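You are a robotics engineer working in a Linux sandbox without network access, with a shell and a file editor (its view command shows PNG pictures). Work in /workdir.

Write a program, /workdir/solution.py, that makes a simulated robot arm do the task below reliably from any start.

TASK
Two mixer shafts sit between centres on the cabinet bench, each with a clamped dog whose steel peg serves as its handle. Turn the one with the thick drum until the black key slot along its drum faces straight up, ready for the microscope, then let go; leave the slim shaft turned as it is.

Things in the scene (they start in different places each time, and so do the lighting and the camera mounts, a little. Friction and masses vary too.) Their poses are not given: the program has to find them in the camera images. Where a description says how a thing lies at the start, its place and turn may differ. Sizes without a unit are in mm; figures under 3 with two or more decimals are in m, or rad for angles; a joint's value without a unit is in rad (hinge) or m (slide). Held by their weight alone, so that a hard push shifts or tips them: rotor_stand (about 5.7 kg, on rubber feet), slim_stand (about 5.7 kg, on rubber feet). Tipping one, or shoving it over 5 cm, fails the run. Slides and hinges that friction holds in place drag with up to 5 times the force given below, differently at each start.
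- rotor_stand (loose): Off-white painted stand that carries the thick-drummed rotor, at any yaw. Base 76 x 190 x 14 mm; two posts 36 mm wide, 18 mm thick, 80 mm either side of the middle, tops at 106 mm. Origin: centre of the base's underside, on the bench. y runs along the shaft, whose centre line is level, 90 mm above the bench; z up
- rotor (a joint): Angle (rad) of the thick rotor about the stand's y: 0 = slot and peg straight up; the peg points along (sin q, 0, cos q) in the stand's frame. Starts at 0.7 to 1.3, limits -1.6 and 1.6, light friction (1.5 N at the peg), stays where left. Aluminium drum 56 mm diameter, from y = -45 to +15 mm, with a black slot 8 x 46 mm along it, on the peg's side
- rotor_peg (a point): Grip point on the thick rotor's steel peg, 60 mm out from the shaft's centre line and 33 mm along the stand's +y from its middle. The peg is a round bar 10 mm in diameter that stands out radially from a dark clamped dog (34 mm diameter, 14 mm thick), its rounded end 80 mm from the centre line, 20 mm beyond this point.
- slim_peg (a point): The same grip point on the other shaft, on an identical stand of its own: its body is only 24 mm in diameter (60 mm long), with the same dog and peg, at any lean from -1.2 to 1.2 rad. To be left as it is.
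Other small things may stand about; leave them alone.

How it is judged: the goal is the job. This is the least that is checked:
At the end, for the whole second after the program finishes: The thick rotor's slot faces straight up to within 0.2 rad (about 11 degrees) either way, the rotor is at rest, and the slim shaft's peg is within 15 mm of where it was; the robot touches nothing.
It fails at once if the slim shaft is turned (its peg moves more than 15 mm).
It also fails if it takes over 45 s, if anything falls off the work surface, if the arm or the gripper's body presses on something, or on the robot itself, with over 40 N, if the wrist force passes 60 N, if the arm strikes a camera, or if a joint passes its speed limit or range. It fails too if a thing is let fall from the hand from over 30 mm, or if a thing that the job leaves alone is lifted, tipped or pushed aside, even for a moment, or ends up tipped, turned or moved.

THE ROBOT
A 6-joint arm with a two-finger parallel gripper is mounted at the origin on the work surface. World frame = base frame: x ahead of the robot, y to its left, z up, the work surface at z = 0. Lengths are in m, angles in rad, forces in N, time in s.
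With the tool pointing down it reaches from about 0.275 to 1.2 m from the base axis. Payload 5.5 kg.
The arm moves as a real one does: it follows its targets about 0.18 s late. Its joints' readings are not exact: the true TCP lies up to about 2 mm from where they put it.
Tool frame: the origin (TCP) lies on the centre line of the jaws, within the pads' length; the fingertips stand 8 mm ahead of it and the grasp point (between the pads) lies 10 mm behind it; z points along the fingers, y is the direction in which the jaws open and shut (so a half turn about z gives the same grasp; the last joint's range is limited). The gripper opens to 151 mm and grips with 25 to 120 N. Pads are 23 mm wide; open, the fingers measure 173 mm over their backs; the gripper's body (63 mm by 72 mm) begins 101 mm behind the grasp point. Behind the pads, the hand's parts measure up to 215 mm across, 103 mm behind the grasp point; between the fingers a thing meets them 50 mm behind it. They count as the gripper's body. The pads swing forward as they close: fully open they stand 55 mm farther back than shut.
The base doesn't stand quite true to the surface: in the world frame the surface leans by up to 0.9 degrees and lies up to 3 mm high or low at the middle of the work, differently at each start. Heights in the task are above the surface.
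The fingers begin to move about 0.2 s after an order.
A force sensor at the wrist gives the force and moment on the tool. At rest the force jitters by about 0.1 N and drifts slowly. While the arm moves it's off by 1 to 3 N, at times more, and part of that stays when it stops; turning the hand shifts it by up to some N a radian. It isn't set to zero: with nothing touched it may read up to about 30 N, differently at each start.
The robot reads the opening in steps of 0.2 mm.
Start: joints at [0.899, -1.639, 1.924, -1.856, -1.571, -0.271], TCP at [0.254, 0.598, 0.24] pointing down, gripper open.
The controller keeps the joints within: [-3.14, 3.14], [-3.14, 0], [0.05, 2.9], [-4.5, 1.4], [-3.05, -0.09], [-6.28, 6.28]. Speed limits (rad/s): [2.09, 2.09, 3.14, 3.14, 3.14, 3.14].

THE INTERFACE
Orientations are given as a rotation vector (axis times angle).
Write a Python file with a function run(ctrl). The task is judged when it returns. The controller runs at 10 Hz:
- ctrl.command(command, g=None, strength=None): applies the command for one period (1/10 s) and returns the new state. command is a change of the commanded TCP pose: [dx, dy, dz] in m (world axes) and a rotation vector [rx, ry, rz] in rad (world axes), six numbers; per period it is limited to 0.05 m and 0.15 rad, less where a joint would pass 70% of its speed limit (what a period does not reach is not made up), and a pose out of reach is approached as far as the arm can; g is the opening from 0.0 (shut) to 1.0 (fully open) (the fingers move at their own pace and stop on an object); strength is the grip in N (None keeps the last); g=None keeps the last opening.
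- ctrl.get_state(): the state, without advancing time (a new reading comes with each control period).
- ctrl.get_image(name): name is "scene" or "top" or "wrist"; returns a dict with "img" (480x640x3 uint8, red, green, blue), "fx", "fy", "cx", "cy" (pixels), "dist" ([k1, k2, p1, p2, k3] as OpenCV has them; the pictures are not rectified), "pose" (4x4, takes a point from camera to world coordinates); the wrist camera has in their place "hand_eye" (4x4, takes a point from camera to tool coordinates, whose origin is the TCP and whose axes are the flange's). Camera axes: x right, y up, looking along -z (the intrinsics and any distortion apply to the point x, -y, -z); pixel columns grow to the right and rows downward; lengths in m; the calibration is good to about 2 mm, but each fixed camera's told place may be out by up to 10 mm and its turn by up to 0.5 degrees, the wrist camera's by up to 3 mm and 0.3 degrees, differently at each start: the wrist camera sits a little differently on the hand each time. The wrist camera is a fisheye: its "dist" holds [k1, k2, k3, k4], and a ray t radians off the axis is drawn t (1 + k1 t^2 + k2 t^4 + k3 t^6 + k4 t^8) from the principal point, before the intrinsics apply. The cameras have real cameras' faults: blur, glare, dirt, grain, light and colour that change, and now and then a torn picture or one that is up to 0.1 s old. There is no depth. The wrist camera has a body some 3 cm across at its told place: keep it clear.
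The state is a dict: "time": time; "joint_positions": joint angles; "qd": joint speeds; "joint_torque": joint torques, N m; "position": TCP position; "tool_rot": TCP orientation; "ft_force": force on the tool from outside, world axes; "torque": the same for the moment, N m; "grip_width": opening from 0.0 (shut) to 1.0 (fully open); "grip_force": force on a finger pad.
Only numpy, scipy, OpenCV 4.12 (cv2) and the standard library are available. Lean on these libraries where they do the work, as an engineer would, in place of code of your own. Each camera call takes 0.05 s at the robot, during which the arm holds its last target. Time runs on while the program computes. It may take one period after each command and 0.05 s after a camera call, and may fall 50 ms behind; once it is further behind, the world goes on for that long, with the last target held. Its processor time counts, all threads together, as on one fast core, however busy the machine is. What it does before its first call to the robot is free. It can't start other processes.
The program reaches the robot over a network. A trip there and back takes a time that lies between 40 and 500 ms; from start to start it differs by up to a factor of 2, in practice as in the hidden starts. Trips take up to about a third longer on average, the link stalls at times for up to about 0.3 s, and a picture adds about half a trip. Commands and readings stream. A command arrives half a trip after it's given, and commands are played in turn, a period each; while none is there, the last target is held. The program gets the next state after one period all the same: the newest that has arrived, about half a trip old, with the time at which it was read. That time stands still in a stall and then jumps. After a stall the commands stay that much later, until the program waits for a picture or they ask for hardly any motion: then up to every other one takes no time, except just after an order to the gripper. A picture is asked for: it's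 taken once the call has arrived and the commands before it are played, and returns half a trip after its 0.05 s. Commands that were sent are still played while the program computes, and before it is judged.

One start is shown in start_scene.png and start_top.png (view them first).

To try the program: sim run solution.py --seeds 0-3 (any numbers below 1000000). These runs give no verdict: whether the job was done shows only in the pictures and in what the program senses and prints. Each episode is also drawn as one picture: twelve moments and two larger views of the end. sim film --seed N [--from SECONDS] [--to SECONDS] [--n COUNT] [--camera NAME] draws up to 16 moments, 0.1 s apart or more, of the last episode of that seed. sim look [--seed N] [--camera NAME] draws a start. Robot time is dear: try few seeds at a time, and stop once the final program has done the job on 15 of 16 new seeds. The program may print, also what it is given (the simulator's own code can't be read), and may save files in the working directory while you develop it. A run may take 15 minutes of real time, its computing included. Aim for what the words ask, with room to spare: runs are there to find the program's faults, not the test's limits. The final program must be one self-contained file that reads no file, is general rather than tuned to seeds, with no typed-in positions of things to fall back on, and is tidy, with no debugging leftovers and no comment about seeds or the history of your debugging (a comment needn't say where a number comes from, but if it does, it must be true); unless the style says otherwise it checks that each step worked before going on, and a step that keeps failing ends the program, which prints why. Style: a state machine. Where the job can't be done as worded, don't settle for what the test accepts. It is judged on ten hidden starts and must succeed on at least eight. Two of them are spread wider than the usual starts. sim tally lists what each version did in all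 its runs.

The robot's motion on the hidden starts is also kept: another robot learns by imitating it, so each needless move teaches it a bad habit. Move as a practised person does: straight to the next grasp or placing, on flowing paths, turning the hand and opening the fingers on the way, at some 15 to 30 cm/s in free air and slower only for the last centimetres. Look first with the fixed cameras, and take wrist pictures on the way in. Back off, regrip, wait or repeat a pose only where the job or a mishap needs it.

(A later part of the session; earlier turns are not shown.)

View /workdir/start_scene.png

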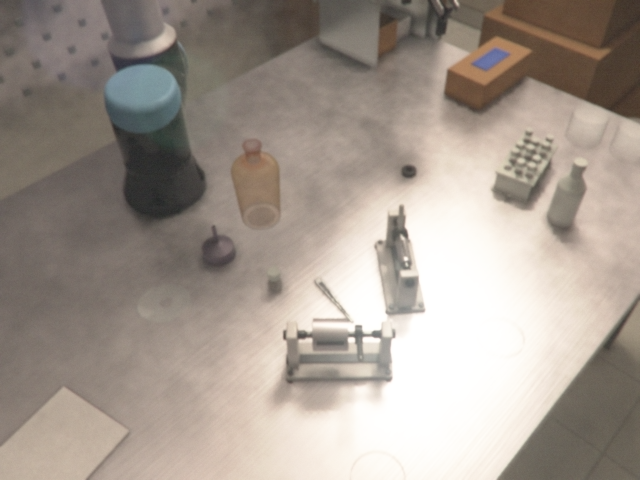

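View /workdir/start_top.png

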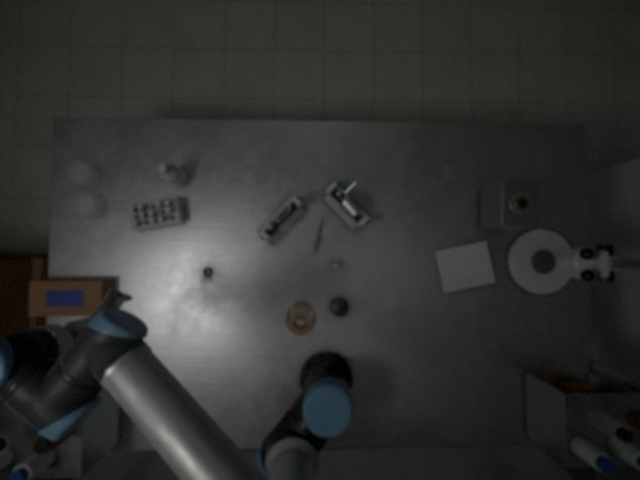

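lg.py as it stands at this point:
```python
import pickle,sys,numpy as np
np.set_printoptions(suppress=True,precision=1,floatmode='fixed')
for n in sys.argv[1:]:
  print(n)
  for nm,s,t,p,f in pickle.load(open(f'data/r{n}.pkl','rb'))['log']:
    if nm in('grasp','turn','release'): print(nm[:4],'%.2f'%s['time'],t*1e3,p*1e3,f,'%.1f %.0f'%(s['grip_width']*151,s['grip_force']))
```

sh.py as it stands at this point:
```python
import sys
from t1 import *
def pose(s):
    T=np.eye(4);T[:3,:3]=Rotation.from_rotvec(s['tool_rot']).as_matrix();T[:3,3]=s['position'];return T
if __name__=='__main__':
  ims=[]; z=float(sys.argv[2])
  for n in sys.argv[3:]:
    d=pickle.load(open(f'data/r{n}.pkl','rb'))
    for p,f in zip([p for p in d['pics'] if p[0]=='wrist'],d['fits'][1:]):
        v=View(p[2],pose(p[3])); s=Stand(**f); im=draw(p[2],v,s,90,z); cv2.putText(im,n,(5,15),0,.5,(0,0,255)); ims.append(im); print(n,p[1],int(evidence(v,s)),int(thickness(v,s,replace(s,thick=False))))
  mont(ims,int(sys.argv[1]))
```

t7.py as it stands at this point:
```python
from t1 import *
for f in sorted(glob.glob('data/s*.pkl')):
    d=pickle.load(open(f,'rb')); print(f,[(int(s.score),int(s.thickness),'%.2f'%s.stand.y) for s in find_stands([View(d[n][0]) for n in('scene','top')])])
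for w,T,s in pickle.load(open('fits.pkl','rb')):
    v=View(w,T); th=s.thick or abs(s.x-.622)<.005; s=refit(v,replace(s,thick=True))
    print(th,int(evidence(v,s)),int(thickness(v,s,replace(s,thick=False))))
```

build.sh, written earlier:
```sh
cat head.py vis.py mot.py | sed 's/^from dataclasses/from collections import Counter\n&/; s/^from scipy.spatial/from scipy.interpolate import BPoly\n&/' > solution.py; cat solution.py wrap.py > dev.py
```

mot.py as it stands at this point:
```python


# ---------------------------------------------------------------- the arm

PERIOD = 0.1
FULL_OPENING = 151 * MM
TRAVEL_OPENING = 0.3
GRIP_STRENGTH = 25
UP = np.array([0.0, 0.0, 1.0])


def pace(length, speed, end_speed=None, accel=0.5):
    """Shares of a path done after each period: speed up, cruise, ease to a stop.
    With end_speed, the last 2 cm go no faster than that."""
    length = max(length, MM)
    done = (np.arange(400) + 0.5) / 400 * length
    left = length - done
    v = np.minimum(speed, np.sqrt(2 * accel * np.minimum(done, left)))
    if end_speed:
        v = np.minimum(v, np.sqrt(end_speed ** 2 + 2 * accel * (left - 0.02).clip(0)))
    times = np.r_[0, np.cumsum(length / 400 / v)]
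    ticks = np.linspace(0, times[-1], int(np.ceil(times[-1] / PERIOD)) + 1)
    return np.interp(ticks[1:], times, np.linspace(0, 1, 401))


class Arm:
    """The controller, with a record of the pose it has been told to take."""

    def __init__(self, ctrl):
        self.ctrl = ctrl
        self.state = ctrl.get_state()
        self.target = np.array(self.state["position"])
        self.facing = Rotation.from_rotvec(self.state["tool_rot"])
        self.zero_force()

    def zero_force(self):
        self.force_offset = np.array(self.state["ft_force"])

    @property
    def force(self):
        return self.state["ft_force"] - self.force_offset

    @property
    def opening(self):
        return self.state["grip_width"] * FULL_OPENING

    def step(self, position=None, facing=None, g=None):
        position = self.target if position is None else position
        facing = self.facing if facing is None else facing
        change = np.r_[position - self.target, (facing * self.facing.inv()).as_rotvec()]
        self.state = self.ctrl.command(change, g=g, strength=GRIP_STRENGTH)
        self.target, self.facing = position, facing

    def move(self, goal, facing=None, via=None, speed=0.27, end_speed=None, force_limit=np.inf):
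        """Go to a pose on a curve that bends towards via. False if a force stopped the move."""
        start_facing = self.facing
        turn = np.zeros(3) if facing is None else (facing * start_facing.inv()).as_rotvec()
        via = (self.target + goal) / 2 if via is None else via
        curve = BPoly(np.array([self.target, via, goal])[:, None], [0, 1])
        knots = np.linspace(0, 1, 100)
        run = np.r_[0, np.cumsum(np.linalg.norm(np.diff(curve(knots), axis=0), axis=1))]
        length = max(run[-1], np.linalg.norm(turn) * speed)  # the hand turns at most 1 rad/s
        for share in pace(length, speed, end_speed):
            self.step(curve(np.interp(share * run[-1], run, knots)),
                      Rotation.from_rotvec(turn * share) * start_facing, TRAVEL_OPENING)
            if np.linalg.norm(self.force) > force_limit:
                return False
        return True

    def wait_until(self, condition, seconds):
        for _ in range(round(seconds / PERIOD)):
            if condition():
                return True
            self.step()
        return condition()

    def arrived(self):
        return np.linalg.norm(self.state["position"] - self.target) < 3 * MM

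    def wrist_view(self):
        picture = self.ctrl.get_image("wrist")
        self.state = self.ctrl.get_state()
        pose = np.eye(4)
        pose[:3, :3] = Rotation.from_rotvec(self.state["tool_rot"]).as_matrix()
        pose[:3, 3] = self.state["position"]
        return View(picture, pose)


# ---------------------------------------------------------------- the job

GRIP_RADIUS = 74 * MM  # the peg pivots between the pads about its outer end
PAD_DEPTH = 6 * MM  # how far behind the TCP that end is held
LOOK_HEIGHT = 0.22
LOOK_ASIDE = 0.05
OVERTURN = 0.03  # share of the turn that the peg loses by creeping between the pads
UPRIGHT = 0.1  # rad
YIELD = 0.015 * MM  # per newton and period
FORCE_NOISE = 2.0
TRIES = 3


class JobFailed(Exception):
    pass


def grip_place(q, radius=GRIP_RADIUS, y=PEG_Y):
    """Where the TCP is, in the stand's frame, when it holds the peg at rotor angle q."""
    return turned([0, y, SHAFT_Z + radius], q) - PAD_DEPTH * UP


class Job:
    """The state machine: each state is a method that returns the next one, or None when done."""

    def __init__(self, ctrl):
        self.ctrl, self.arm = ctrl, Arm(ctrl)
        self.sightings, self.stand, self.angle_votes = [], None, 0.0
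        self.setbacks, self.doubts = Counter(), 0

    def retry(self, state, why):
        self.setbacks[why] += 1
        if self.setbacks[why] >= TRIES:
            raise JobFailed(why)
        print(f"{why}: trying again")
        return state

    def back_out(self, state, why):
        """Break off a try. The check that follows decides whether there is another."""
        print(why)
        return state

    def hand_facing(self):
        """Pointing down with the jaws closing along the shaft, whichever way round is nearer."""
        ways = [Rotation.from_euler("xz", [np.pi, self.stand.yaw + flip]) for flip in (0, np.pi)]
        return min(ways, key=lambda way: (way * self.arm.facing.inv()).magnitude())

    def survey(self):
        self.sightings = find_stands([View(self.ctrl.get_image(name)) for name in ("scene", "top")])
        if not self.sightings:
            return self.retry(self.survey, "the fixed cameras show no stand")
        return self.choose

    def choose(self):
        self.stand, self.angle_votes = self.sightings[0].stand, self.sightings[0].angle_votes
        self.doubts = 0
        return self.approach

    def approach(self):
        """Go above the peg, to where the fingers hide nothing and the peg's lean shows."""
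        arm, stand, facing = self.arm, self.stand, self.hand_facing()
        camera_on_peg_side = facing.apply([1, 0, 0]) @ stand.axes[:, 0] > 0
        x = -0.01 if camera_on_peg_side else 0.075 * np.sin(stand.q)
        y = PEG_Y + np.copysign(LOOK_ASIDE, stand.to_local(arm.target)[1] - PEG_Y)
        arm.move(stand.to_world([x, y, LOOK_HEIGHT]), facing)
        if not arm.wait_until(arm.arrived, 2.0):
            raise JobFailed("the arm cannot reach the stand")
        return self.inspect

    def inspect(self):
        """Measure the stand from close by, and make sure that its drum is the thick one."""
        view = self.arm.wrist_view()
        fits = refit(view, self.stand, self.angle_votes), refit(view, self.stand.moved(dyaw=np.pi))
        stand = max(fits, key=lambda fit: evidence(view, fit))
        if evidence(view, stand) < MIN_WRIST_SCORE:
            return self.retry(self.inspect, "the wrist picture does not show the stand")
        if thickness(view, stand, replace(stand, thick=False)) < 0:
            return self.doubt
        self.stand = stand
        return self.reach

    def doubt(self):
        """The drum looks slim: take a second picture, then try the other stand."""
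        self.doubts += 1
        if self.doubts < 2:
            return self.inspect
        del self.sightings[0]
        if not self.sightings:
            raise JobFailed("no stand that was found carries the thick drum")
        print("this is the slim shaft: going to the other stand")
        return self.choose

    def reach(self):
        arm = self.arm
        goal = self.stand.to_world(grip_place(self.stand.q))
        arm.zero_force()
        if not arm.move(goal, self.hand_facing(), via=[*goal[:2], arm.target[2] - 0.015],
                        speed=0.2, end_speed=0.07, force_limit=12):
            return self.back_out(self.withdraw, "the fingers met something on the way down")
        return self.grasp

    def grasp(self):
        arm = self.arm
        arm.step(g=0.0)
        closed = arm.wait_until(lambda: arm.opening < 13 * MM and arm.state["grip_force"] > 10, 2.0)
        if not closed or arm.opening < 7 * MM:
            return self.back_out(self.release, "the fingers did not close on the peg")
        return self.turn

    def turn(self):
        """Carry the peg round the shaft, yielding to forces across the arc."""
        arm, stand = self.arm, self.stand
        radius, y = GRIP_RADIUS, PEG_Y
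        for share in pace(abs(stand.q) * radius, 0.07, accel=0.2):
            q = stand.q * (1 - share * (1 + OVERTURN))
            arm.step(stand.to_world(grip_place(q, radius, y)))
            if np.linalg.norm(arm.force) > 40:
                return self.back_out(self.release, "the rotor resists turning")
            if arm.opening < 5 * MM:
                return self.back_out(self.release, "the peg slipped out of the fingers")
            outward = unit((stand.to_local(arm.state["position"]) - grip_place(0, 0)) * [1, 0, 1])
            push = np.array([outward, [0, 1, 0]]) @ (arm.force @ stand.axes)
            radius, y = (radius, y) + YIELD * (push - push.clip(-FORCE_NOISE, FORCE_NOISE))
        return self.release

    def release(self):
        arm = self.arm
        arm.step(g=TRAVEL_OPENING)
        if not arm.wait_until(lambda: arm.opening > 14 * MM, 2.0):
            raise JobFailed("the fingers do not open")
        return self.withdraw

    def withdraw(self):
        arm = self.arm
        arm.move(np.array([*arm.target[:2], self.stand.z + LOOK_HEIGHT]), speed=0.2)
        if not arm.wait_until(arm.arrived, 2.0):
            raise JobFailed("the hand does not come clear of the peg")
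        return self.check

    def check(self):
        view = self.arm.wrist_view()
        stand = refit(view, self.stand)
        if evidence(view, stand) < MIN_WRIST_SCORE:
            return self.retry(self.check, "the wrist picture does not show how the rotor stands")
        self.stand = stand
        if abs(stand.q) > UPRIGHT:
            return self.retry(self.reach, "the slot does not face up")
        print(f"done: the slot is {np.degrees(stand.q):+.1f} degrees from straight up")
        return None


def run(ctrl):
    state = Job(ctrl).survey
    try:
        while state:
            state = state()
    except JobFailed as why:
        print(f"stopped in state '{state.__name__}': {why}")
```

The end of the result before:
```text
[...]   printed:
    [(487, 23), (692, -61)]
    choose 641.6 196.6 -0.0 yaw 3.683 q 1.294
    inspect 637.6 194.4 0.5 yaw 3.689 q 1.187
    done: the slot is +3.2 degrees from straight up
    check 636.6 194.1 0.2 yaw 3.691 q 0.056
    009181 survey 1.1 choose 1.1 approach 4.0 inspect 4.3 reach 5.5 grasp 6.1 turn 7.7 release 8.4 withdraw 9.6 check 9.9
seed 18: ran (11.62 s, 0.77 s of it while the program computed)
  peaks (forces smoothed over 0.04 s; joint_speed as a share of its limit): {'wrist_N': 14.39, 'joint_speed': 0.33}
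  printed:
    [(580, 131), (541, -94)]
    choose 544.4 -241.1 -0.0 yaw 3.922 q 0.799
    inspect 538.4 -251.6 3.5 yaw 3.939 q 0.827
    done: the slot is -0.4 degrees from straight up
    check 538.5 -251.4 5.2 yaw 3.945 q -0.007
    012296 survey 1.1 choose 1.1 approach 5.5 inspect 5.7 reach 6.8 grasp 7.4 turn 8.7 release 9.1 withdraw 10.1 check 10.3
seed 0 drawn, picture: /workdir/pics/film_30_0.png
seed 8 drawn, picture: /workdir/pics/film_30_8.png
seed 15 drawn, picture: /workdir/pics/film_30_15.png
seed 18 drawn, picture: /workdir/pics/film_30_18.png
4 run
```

```bash
cd /workdir; export OMP_NUM_THREADS=1; python3 lg.py 011274 009181 051370| cut -c1-100; python3 sh.py 3 3.6 011274 009181 051370
```

View /workdir/pics/m.png

View /workdir/pics/film_30_0.png

```text
011274
gras 5.85 [ 67.5  33.0 114.3] [ 67.2  32.4 128.6] [-0.3  0.3  0.1] 45.2 0
gras 5.96 [ 67.5  33.0 114.3] [ 67.4  32.8 121.5] [-0.3  0.0  0.1] 45.2 0
gras 6.06 [ 67.5  33.0 114.3] [ 67.6  32.9 117.2] [-0.2 -0.1 -0.1] 45.2 0
gras 6.17 [ 67.5  33.0 114.3] [ 67.6  32.9 115.2] [ 0.2 -0.1  0.3] 42.7 0
gras 6.25 [ 67.5  33.0 114.3] [ 67.5  33.0 114.7] [-0.1  0.0  0.2] 29.6 0
gras 6.36 [ 67.5  33.0 114.3] [ 67.5  33.0 114.4] [-0.3  0.0  0.1] 12.2 0
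gras 6.47 [ 67.5  33.0 114.3] [ 67.6  32.6 114.3] [ 2.2 -4.3  3.9] 7.0 26
rele 6.56 [ 67.5  33.0 114.3] [ 67.6  32.7 114.3] [ 2.1 -4.0  3.6] 7.0 26
rele 6.66 [ 67.5  33.0 114.3] [ 67.6  32.6 114.3] [ 2.2 -4.3  3.8] 7.0 26
rele 6.76 [ 67.5  33.0 114.3] [ 67.6  32.6 114.3] [ 2.2 -4.2  3.9] 7.0 26
rele 6.86 [ 67.5  33.0 114.3] [ 67.6  32.6 114.3] [-1.3 -4.1 -2.2] 8.4 12
rele 6.92 [ 67.5  33.0 114.3] [ 67.6  32.9 114.2] [0.1 0.2 0.7] 17.1 0
gras 9.85 [ 67.4  33.0 114.6] [ 67.3  33.0 127.2] [-0.3 -0.2  0.5] 45.2 0
gras 9.96 [ 67.4  33.0 114.6] [ 67.4  33.0 120.6] [ 0.2  0.1 -0.4] 45.2 0
gras 10.05 [ 67.4  33.0 114.6] [ 67.5  32.9 117.1] [ 0.1 -0.5 -0.5] 45.2 0
gras 10.12 [ 67.4  33.0 114.6] [ 67.4  33.0 115.9] [-0.6 -0.3 -0.1] 45.2 0
gras 10.24 [ 67.4  33.0 114.6] [ 67.4  32.9 114.9] [-0.2 -0.2  0.3] 29.6 0
gras 10.33 [ 67.4  33.0 114.6] [ 67.4  33.0 114.7] [-0.4 -0.2 -0.0] 14.9 0
gras 10.44 [ 67.4  33.0 114.6] [ 67.5  32.8 114.6] [ 2.0 -3.0  3.5] 6.7 27
rele 10.56 [ 67.4  33.0 114.6] [ 67.5  32.8 114.6] [ 2.3 -2.9  3.5] 6.7 27
rele 10.62 [ 67.4  33.0 114.6] [ 67.5  32.8 114.6] [ 2.3 -2.8  3.6] 6.7 27
rele 10.76 [ 67.4  33.0 114.6] [ 67.4  32.8 114.7] [ 2.3 -2.6  3.4] 6.7 27
rele 10.83 [ 67.4  33.0 114.6] [ 67.4  32.8 114.7] [ 2.3 -2.7  3.5] 6.7 27
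rele 10.95 [ 67.4  33.0 114.6] [ 67.4  32.9 114.6] [-0.3 -0.2  0.2] 22.3 0
gras 13.88 [ 67.7  33.0 114.0] [ 67.6  33.0 128.1] [ 0.4 -0.2  0.2] 45.2 0
gras 13.97 [ 67.7  33.0 114.0] [ 67.6  33.0 122.2] [0.7 0.1 0.4] 45.2 0
gras 14.06 [ 67.7  33.0 114.0] [ 67.7  33.0 117.8] [ 0.1 -0.5 -0.2] 45.2 0
gras 14.18 [ 67.7  33.0 114.0] [ 67.8  33.0 115.0] [-0.1  0.0  0.1] 44.7 0
gras 14.28 [ 67.7  33.0 114.0] [ 67.7  32.9 114.4] [0.0 0.2 0.1] 31.0 0
gras 14.38 [ 67.7  33.0 114.0] [ 67.7  33.0 114.1] [0.1 0.1 0.3] 14.9 0
gras 14.48 [ 67.7  33.0 114.0] [ 67.7  32.9 114.0] [ 2.6 -0.4  3.3] 6.7 27
rele 14.58 [ 67.7  33.0 114.0] [ 67.7  32.9 114.1] [ 2.6 -0.6  3.3] 6.7 27
rele 14.69 [ 67.7  33.0 114.0] [ 67.7  32.9 114.0] [ 2.8 -0.4  3.5] 6.7 27
rele 14.78 [ 67.7  33.0 114.0] [ 67.7  33.0 114.1] [ 2.9 -0.4  3.5] 6.7 27
rele 14.87 [ 67.7  33.0 114.0] [ 67.7  32.9 114.1] [ 2.9 -0.6  3.4] 6.7 27
rele 14.99 [ 67.7  33.0 114.0] [ 67.7  33.0 114.0] [-0.2  0.1  0.3] 23.6 0
009181
gras 5.64 [ 68.6  33.0 111.7] [ 68.6  32.7 122.7] [-0.6  0.2 -0.2] 45.2 0
gras 5.73 [ 68.6  33.0 111.7] [ 68.7  32.8 117.4] [-0.0  0.2 -0.4] 45.2 0
gras 5.83 [ 68.6  33.0 111.7] [ 68.7  32.9 114.0] [ 0.5  0.8 -0.5] 45.2 0
gras 5.94 [ 68.6  33.0 111.7] [ 68.7  32.9 112.4] [ 0.2  0.9 -0.0] 39.0 0
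gras 6.04 [ 68.6  33.0 111.7] [ 68.7  32.9 111.9] [-0.2  0.5  0.1] 22.8 0
gras 6.13 [ 68.6  33.0 111.7] [ 68.6  34.2 112.1] [ 4.7 25.1 -0.1] 8.7 12
turn 6.22 [ 68.1  33.0 112.9] [ 68.6  34.3 112.2] [ 4.2 11.7  2.6] 6.7 28
turn 6.31 [ 66.8  33.1 115.9] [ 68.7  34.2 112.2] [ 4.0 11.6  3.0] 6.7 28
turn 6.43 [ 64.4  33.3 120.6] [ 68.6  34.2 112.3] [ 3.1 12.1 -0.1] 6.7 27
turn 6.53 [ 60.7  33.4 126.5] [ 68.3  34.1 113.3] [ 4.3 12.2 -0.8] 6.7 27
turn 6.57 [ 56.4  33.6 132.2] [ 68.0  34.2 114.0] [ 5.4 11.9 -1.0] 6.7 27
turn 6.57 [ 51.5  33.7 137.4] [ 68.0  34.2 114.0] [ 5.4 11.9 -1.0] 6.7 27
turn 6.84 [ 46.2  33.9 142.1] [ 63.4  34.4 123.7] [13.4 10.9  2.3] 6.7 28
turn 6.94 [ 40.5  34.0 146.4] [ 62.4  34.4 125.4] [14.0 11.5  2.0] 6.7 28
turn 7.03 [ 34.4  34.2 150.1] [ 61.1  34.4 127.3] [14.3 11.6  2.4] 6.7 28
turn 7.13 [ 28.0  34.3 153.3] [ 58.0  34.6 131.3] [18.8 10.6  6.7] 6.7 28
turn 7.24 [ 21.3  34.4 155.9] [ 53.2  34.7 136.5] [21.1  9.7 10.9] 6.7 28
turn 7.33 [ 14.3  34.6 157.9] [ 48.4  34.9 140.9] [20.6  7.7 14.0] 6.7 29
turn 7.44 [  7.4  34.6 159.2] [ 42.1  35.1 145.8] [20.5  6.7 16.7] 6.7 29
turn 7.54 [  2.0  34.7 159.9] [ 35.8  35.2 149.9] [17.0  5.9 17.8] 6.7 30
turn 7.62 [ -1.4  34.8 160.2] [ 30.2  35.4 152.8] [15.7  5.7 18.1] 6.7 30
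turn 7.72 [ -2.7  34.8 160.5] [ 23.4  35.5 155.8] [13.0  5.0 17.4] 6.7 30
rele 7.83 [ -2.7  34.8 160.5] [ 15.8  35.6 158.2] [ 9.6  4.6 16.9] 6.7 30
rele 7.94 [ -2.7  34.8 160.5] [  8.6  35.7 159.8] [ 7.7  4.9 14.5] 6.7 30
rele 8.03 [ -2.7  34.8 160.5] [  4.1  35.7 160.5] [ 5.6  4.7 12.8] 6.7 30
rele 8.13 [ -2.7  34.8 160.5] [  0.1  35.7 161.0] [ 4.5  5.5 10.4] 6.7 30
rele 8.22 [ -2.7  34.8 160.5] [ -1.6  35.7 161.1] [4.2 6.3 8.6] 6.7 30
rele 8.33 [ -2.7  34.8 160.5] [ -2.3  35.4 160.8] [-0.0 -0.1 -0.3] 12.9 0
rele 8.44 [ -2.7  34.8 160.5] [ -2.6  34.8 160.5] [-0.2  0.7  0.1] 30.3 0
051370
gras 5.60 [ 62.5  33.0 123.7] [ 61.7  33.4 136.4] [-0.3 -0.3  0.4] 45.2 0
gras 5.70 [ 62.5  33.0 123.7] [ 62.1  33.2 130.2] [-0.2 -0.1 -0.8] 45.2 0
gras 5.76 [ 62.5  33.0 123.7] [ 62.2  33.2 127.5] [-0.3 -0.2 -0.3] 45.2 0
gras 5.90 [ 62.5  33.0 123.7] [ 62.4  33.1 124.5] [ 0.1 -0.3  0.2] 42.7 0
gras 6.00 [ 62.5  33.0 123.7] [ 62.4  33.0 123.9] [-0.3 -0.3  0.3] 27.1 0
gras 6.08 [ 62.5  33.0 123.7] [ 62.5  33.0 123.8] [-0.2 -0.1  0.3] 13.7 0
gras 6.18 [ 62.5  33.0 123.7] [ 62.5  32.8 123.9] [-0.3 -0.8  2.6] 7.4 27
turn 6.29 [ 61.8  33.0 124.8] [ 62.5  32.8 123.8] [-0.3 -0.5  3.0] 7.4 27
turn 6.40 [ 59.9  33.0 127.5] [ 62.5  32.7 123.9] [-0.4 -0.6  2.9] 7.4 27
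turn 6.49 [ 56.6  33.0 131.7] [ 62.4  32.7 124.0] [ 0.5 -2.3 -0.7] 7.4 26
turn 6.59 [ 51.9  33.0 136.8] [ 61.9  32.8 124.6] [ 1.6 -4.1 -4.1] 7.4 26
turn 6.68 [ 46.6  33.0 141.5] [ 60.7  32.9 126.3] [ 3.2 -5.1 -6.9] 7.4 25
turn 6.79 [ 40.8  32.9 145.7] [ 58.2  32.9 129.6] [ 3.3 -5.5 -7.5] 7.4 25
turn 6.86 [ 34.7  32.9 149.4] [ 56.0  32.9 132.1] [ 2.8 -5.4 -7.4] 7.4 25
turn 6.98 [ 28.2  32.8 152.4] [ 50.4  32.9 137.6] [ 3.1 -5.5 -8.4] 7.4 25
turn 7.10 [ 21.5  32.8 154.8] [ 44.3  32.9 142.6] [ 4.0 -5.3 -8.8] 7.4 25
turn 7.19 [ 14.5  32.7 156.5] [ 39.0  32.9 146.2] [ 3.5 -5.1 -9.3] 7.4 25
turn 7.30 [  7.6  32.7 157.5] [ 32.3  32.8 149.9] [ 3.9 -5.4 -9.7] 7.4 25
turn 7.38 [  2.4  32.6 157.7] [ 27.5  32.9 152.0] [ 4.2 -4.3 -9.6] 7.4 25
turn 7.48 [ -0.9  32.6 157.7] [ 20.2  32.9 154.4] [ 5.7 -3.5 -7.4] 7.4 25
turn 7.60 [ -2.2  32.6 157.6] [ 12.5  32.9 156.1] [ 5.8 -2.9 -7.0] 7.4 25
rele 7.68 [ -2.2  32.6 157.6] [  7.6  32.9 156.8] [ 5.8 -2.1 -6.8] 7.4 25
rele 7.78 [ -2.2  32.6 157.6] [  3.4  32.8 157.1] [ 6.9 -2.3 -7.0] 7.4 25
rele 7.90 [ -2.2  32.6 157.6] [ -0.0  32.8 157.3] [ 6.5 -2.4 -7.1] 7.4 25
rele 7.99 [ -2.2  32.6 157.6] [ -1.1  32.8 157.3] [ 6.9 -2.6 -6.5] 7.4 25
rele 8.09 [ -2.2  32.6 157.6] [ -2.0  32.6 157.5] [-0.5 -0.3  0.5] 21.9 0
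011274 inspect 376 89
011274 check 429 66
011274 check 416 75
009181 inspect 358 62
009181 check 460 107
051370 inspect 463 118
051370 check 465 86
```

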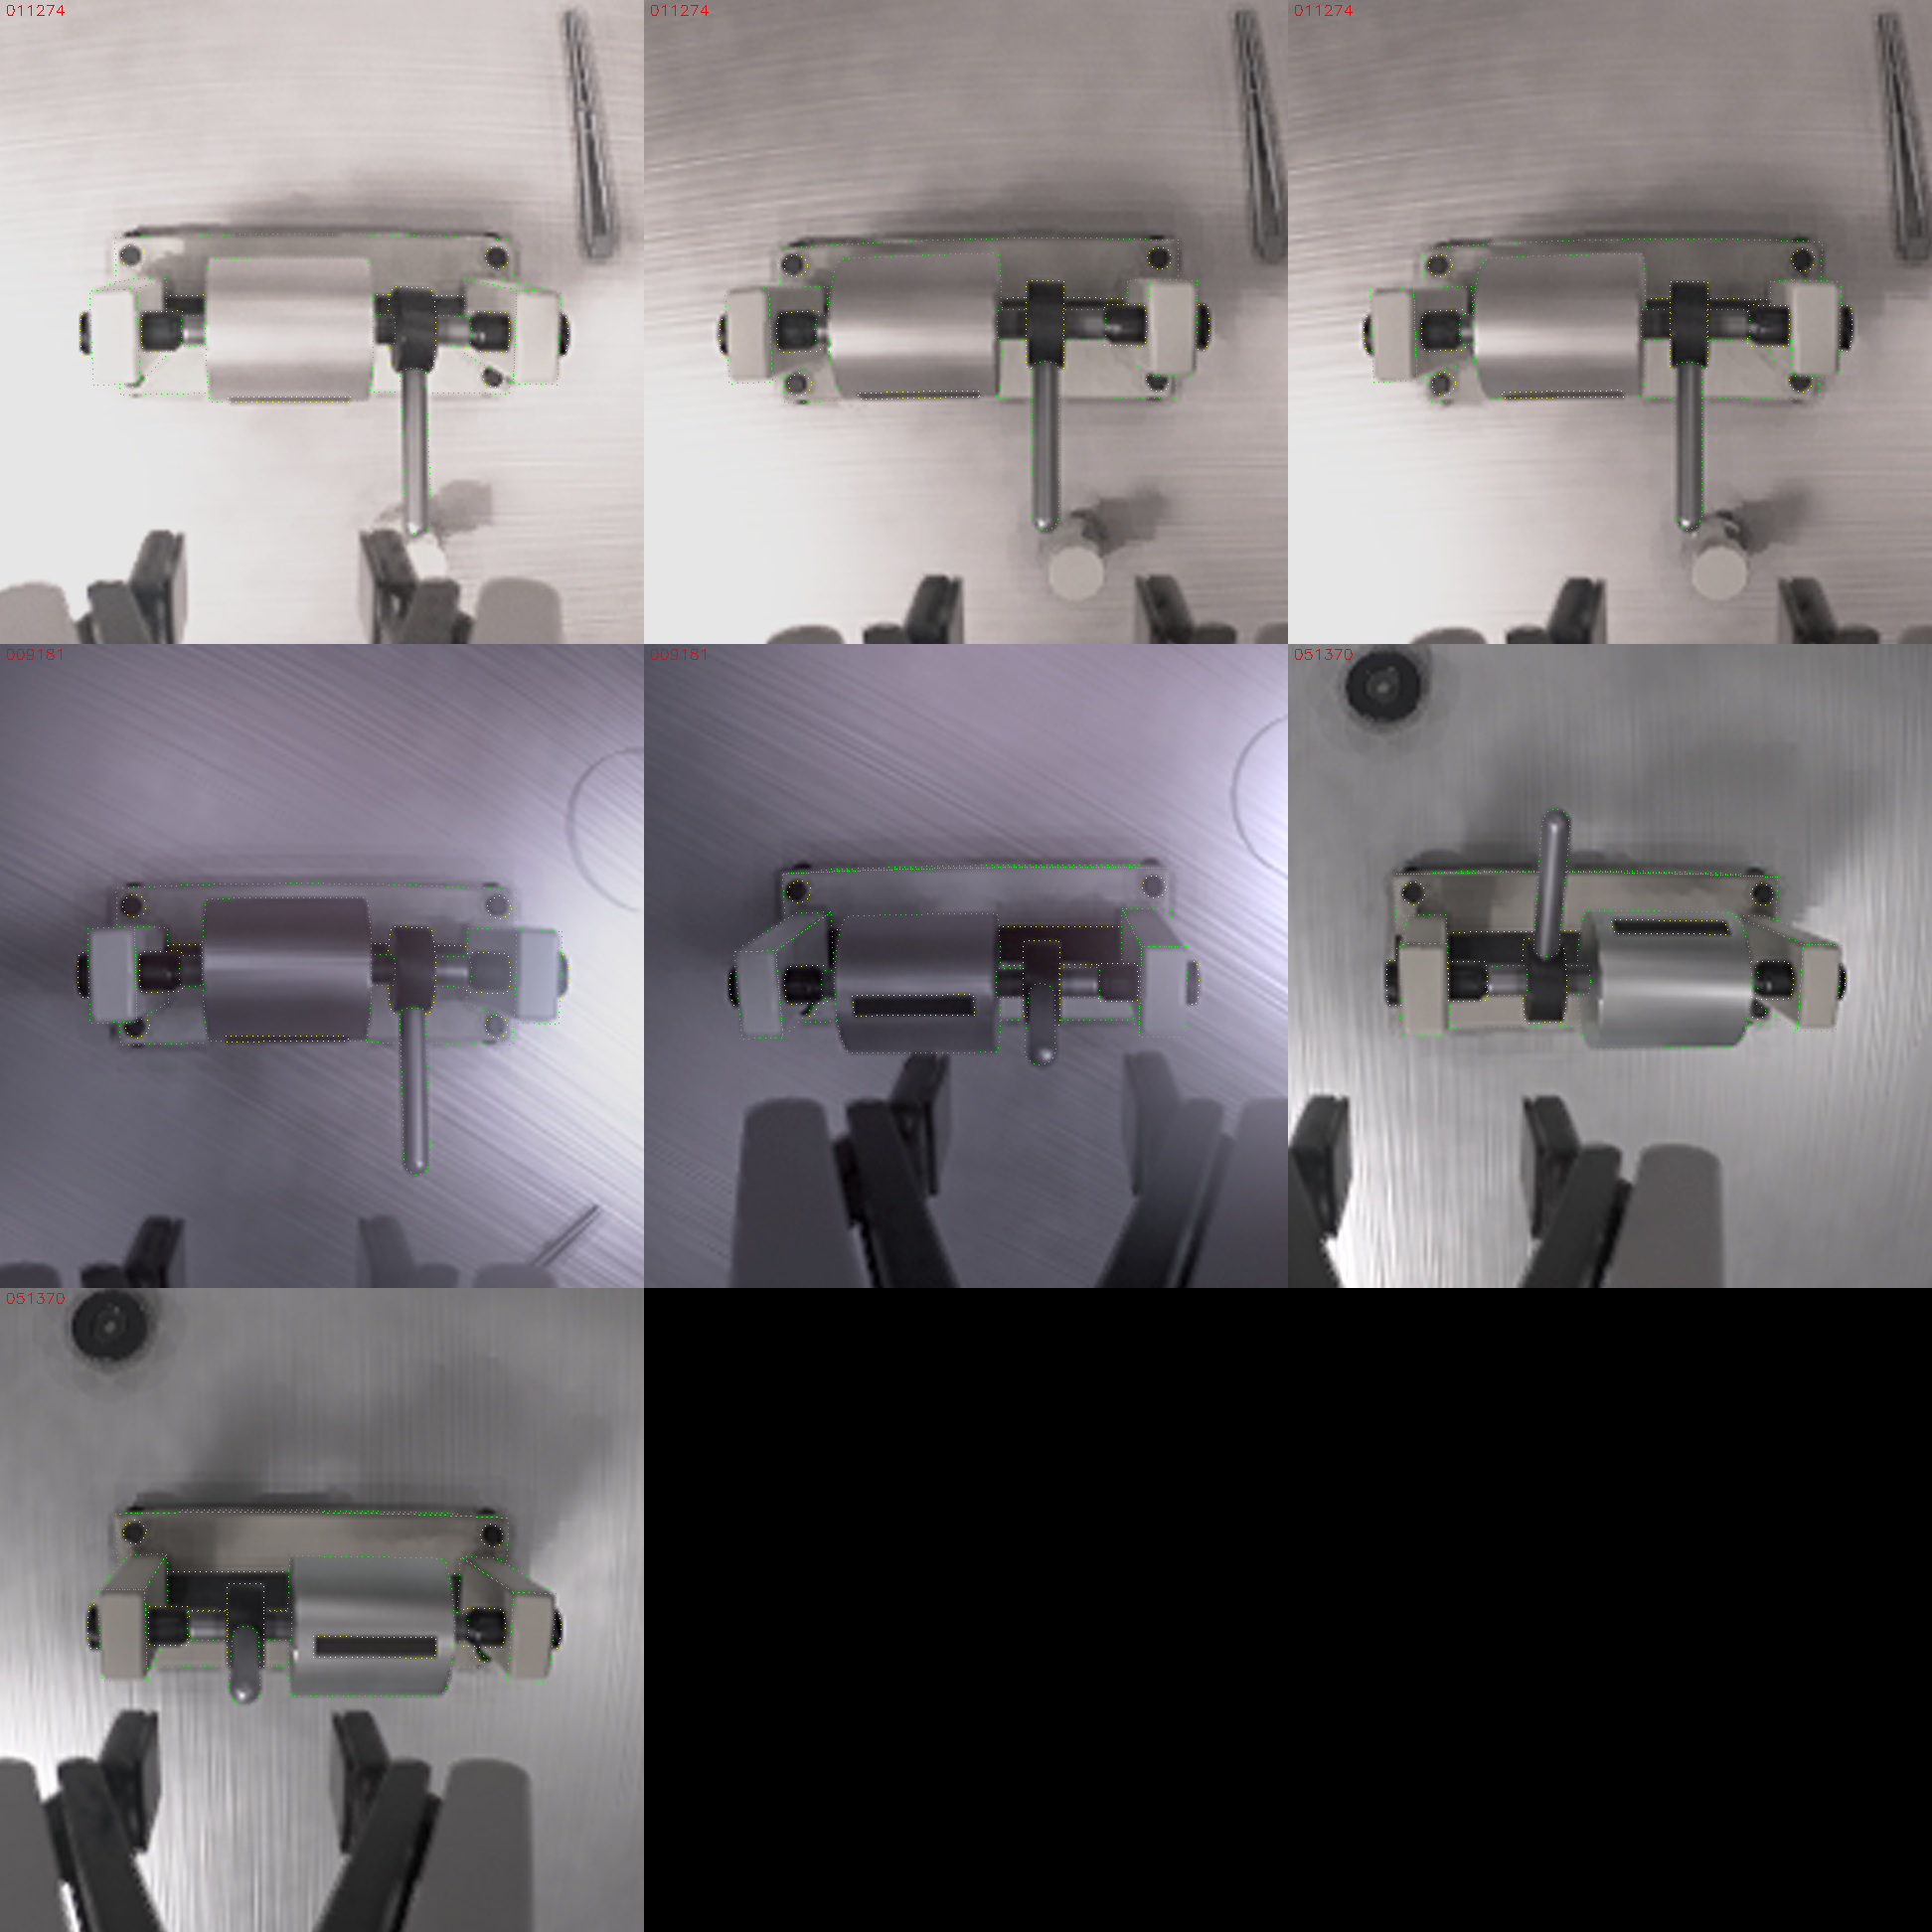

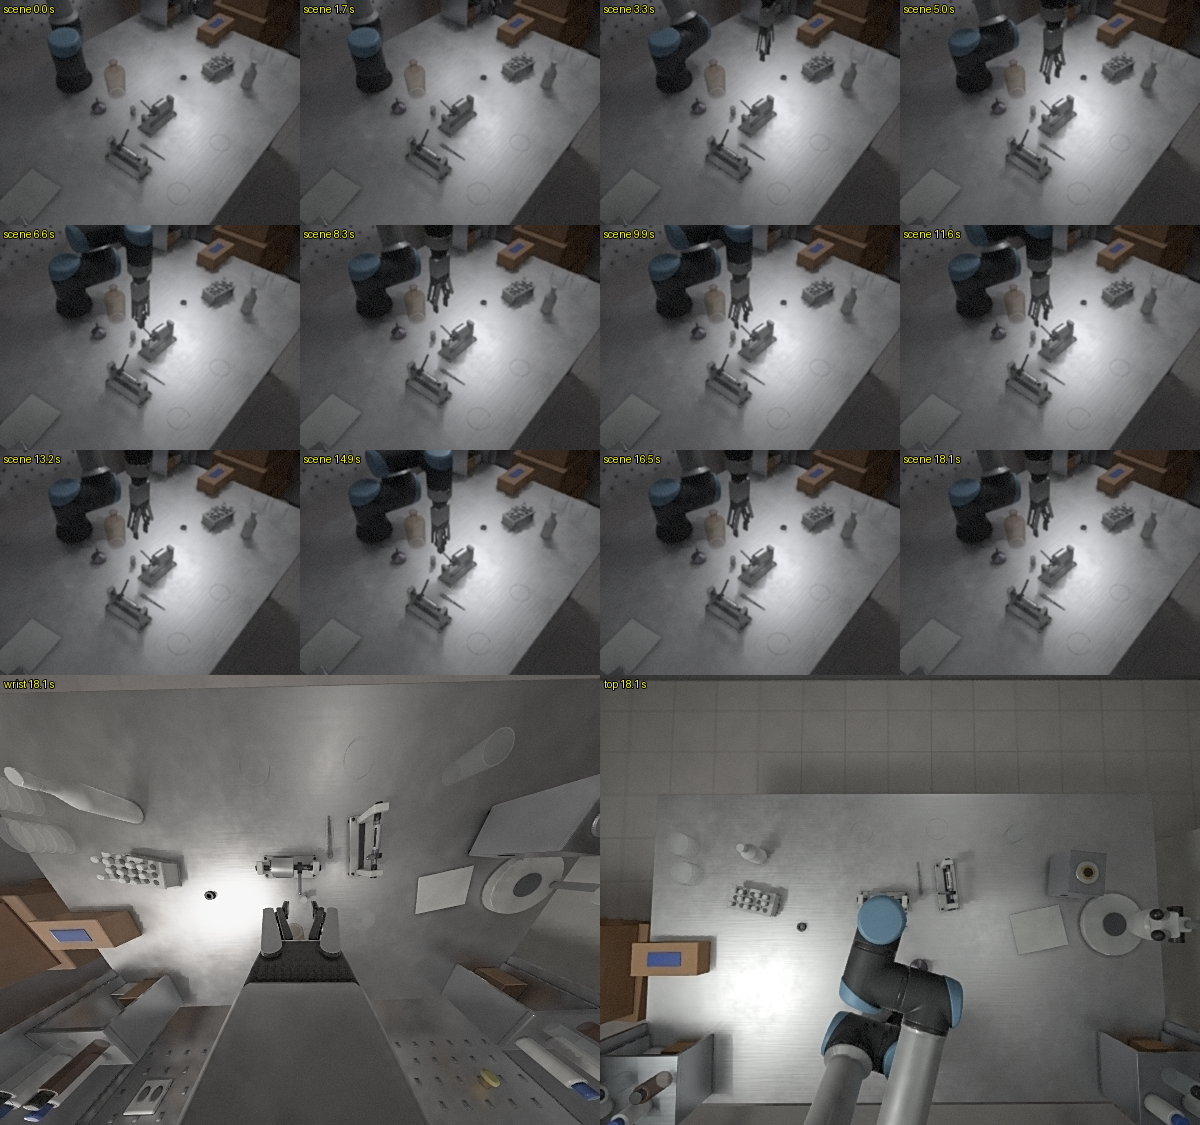

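```bash
cd /workdir; export OMP_NUM_THREADS=1; python3 - <<'E'
def rep(a,b):
    global s
    assert a in s,a; s=s.replace(a,b)
s=open('vis.py').read()
s=s[:s.index('def refit')]+'''def relocate(view, stand):
    """Fit a roughly known stand to a wrist view, leaving its rotor's angle open."""
    offsets = grid(0.028, 0.002)
    guesses = [replace(stand, q=None, yaw=stand.yaw + turn) for turn in (-0.08, 0, 0.08)]
    k, i, j = peak(np.array([slide(view, guess, offsets, 4.0) for guess in guesses]))
    return fit_edges(view, guesses[k].moved(*offsets[i, j]), (4, 3, 2))


def with_angle(view, stand, other_votes=0.0):
    """The stand with the rotor angle that this view, and any other views' votes, speak for."""
    q = ANGLES[np.argmax(angle_support(view, stand, ANGLES) + other_votes)]
    return fit_edges(view, replace(stand, q=q), (1.5, 1.5))
'''
open('vis.py','w').write(s)
s=open('mot.py').read()
i=s.index('        fits = refit'); j=s.index('    def doubt')
s=s[:i]+'''        frame = relocate(view, replace(self.stand, thick=None))
        (score, [thick]), (slim_score, [slim]) = (match_rotor([view], [frame], kind) for kind in (True, False))
        if max(score, slim_score) < MIN_WRIST_SCORE:
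            return self.retry(self.inspect, "the wrist picture does not show the stand")
        if thickness(view, thick, slim) < 0:
            return self.doubt
        self.stand = with_angle(view, thick, self.sightings[0].angle_votes)
        return self.reach

'''+s[j:]
rep("self.sightings, self.stand, self.angle_votes = [], None, 0.0","self.sightings, self.stand = [], None")
rep("self.stand, self.angle_votes = self.sightings[0].stand, self.sightings[0].angle_votes\n        self.doubts = 0","self.stand, self.doubts = self.sightings[0].stand, 0")
rep("stand = refit(view, self.stand)","stand = with_angle(view, relocate(view, self.stand))")
rep("arm.opening < 7 * MM","arm.opening < EMPTY_GRIP"); rep("arm.opening < 5 * MM","arm.opening < EMPTY_GRIP")
rep("LOOK_HEIGHT = ","EMPTY_GRIP = 3.5 * MM  # the gripped peg reads about 7 mm\nLOOK_HEIGHT = ")
rep("0.075 * np.sin(stand.q)","0.125")
rep('"""Go above the peg, to where the fingers hide nothing and the peg\'s lean shows."""','"""Bring the wrist camera above the peg and a little short of it, where its lean shows."""')
open('mot.py','w').write(s)
E
sh build.sh
cat > t7.py <<'E'
from sh import *
L=[(w,T,s,s.thick or abs(s.x-.622)<.005) for w,T,s in pickle.load(open('fits.pkl','rb'))]
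for f in sorted(glob.glob('data/r*.pkl')):
    p=[p for p in pickle.load(open(f,'rb'))['pics'] if p[0]=='wrist'][0]; L.append((p[2],pose(p[3]),Stand(**p[4]),True))
for w,T,s,th in L:
    t=time.process_time(); v=View(w,T); f=relocate(v,replace(s,thick=None))
    (a,[A]),(b,[B])=(match_rotor([v],[f],k) for k in (True,False))
    print(th,int(a),int(b),int(thickness(v,A,B)),((A.origin-relocate(v,replace(s,thick=th)).origin)*1e3).round(1),round(time.process_time()-t,2))
E
python3 t7.py
```

```text
False 312 352 -14 [0.3 0.4 0.4] 0.06
False 323 456 -112 [ 0.1  0.  -0.2] 0.06
True 403 339 74 [-0.   0.  -0.2] 0.05
True 482 415 44 [-0.   0.1 -0.2] 0.05
True 487 436 51 [-0.2 -0.4  0.5] 0.06
False 386 456 -70 [-0.1  0.   0.1] 0.06
False 406 505 -60 [-0.   0.  -0.1] 0.05
False 383 481 -95 [-0.   0.2 -0.3] 0.06
False 375 398 -6 [-0.2 -0.4  0.9] 0.05
True 463 380 71 [-0.1  0.1  0.3] 0.06
True 484 430 35 [-0.1 -0.1 -0.2] 0.06
True 410 316 97 [ 0.  -0.1  0.2] 0.05
False 236 406 -112 [-0.  -0.1 -2.1] 0.06
False 333 472 -117 [-0.1  0.2 -0.7] 0.05
False 358 425 -56 [-0.2 -0.2  0.1] 0.05
True 315 308 7 [-0.1  0.9  0.9] 0.05
True 369 315 33 [-0.   0.   0.3] 0.06
True 366 299 69 [-0.1  0.  -0.3] 0.05
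True 376 297 81 [ 0.  -0.  -0.2] 0.05
True 521 413 90 [ 0.  -0.   0.4] 0.06
True 558 516 39 [-0.  -0.  -0.1] 0.07
True 393 360 48 [0.1 0.  0. ] 0.05
True 456 312 118 [-0.   0.6  0.5] 0.06
```

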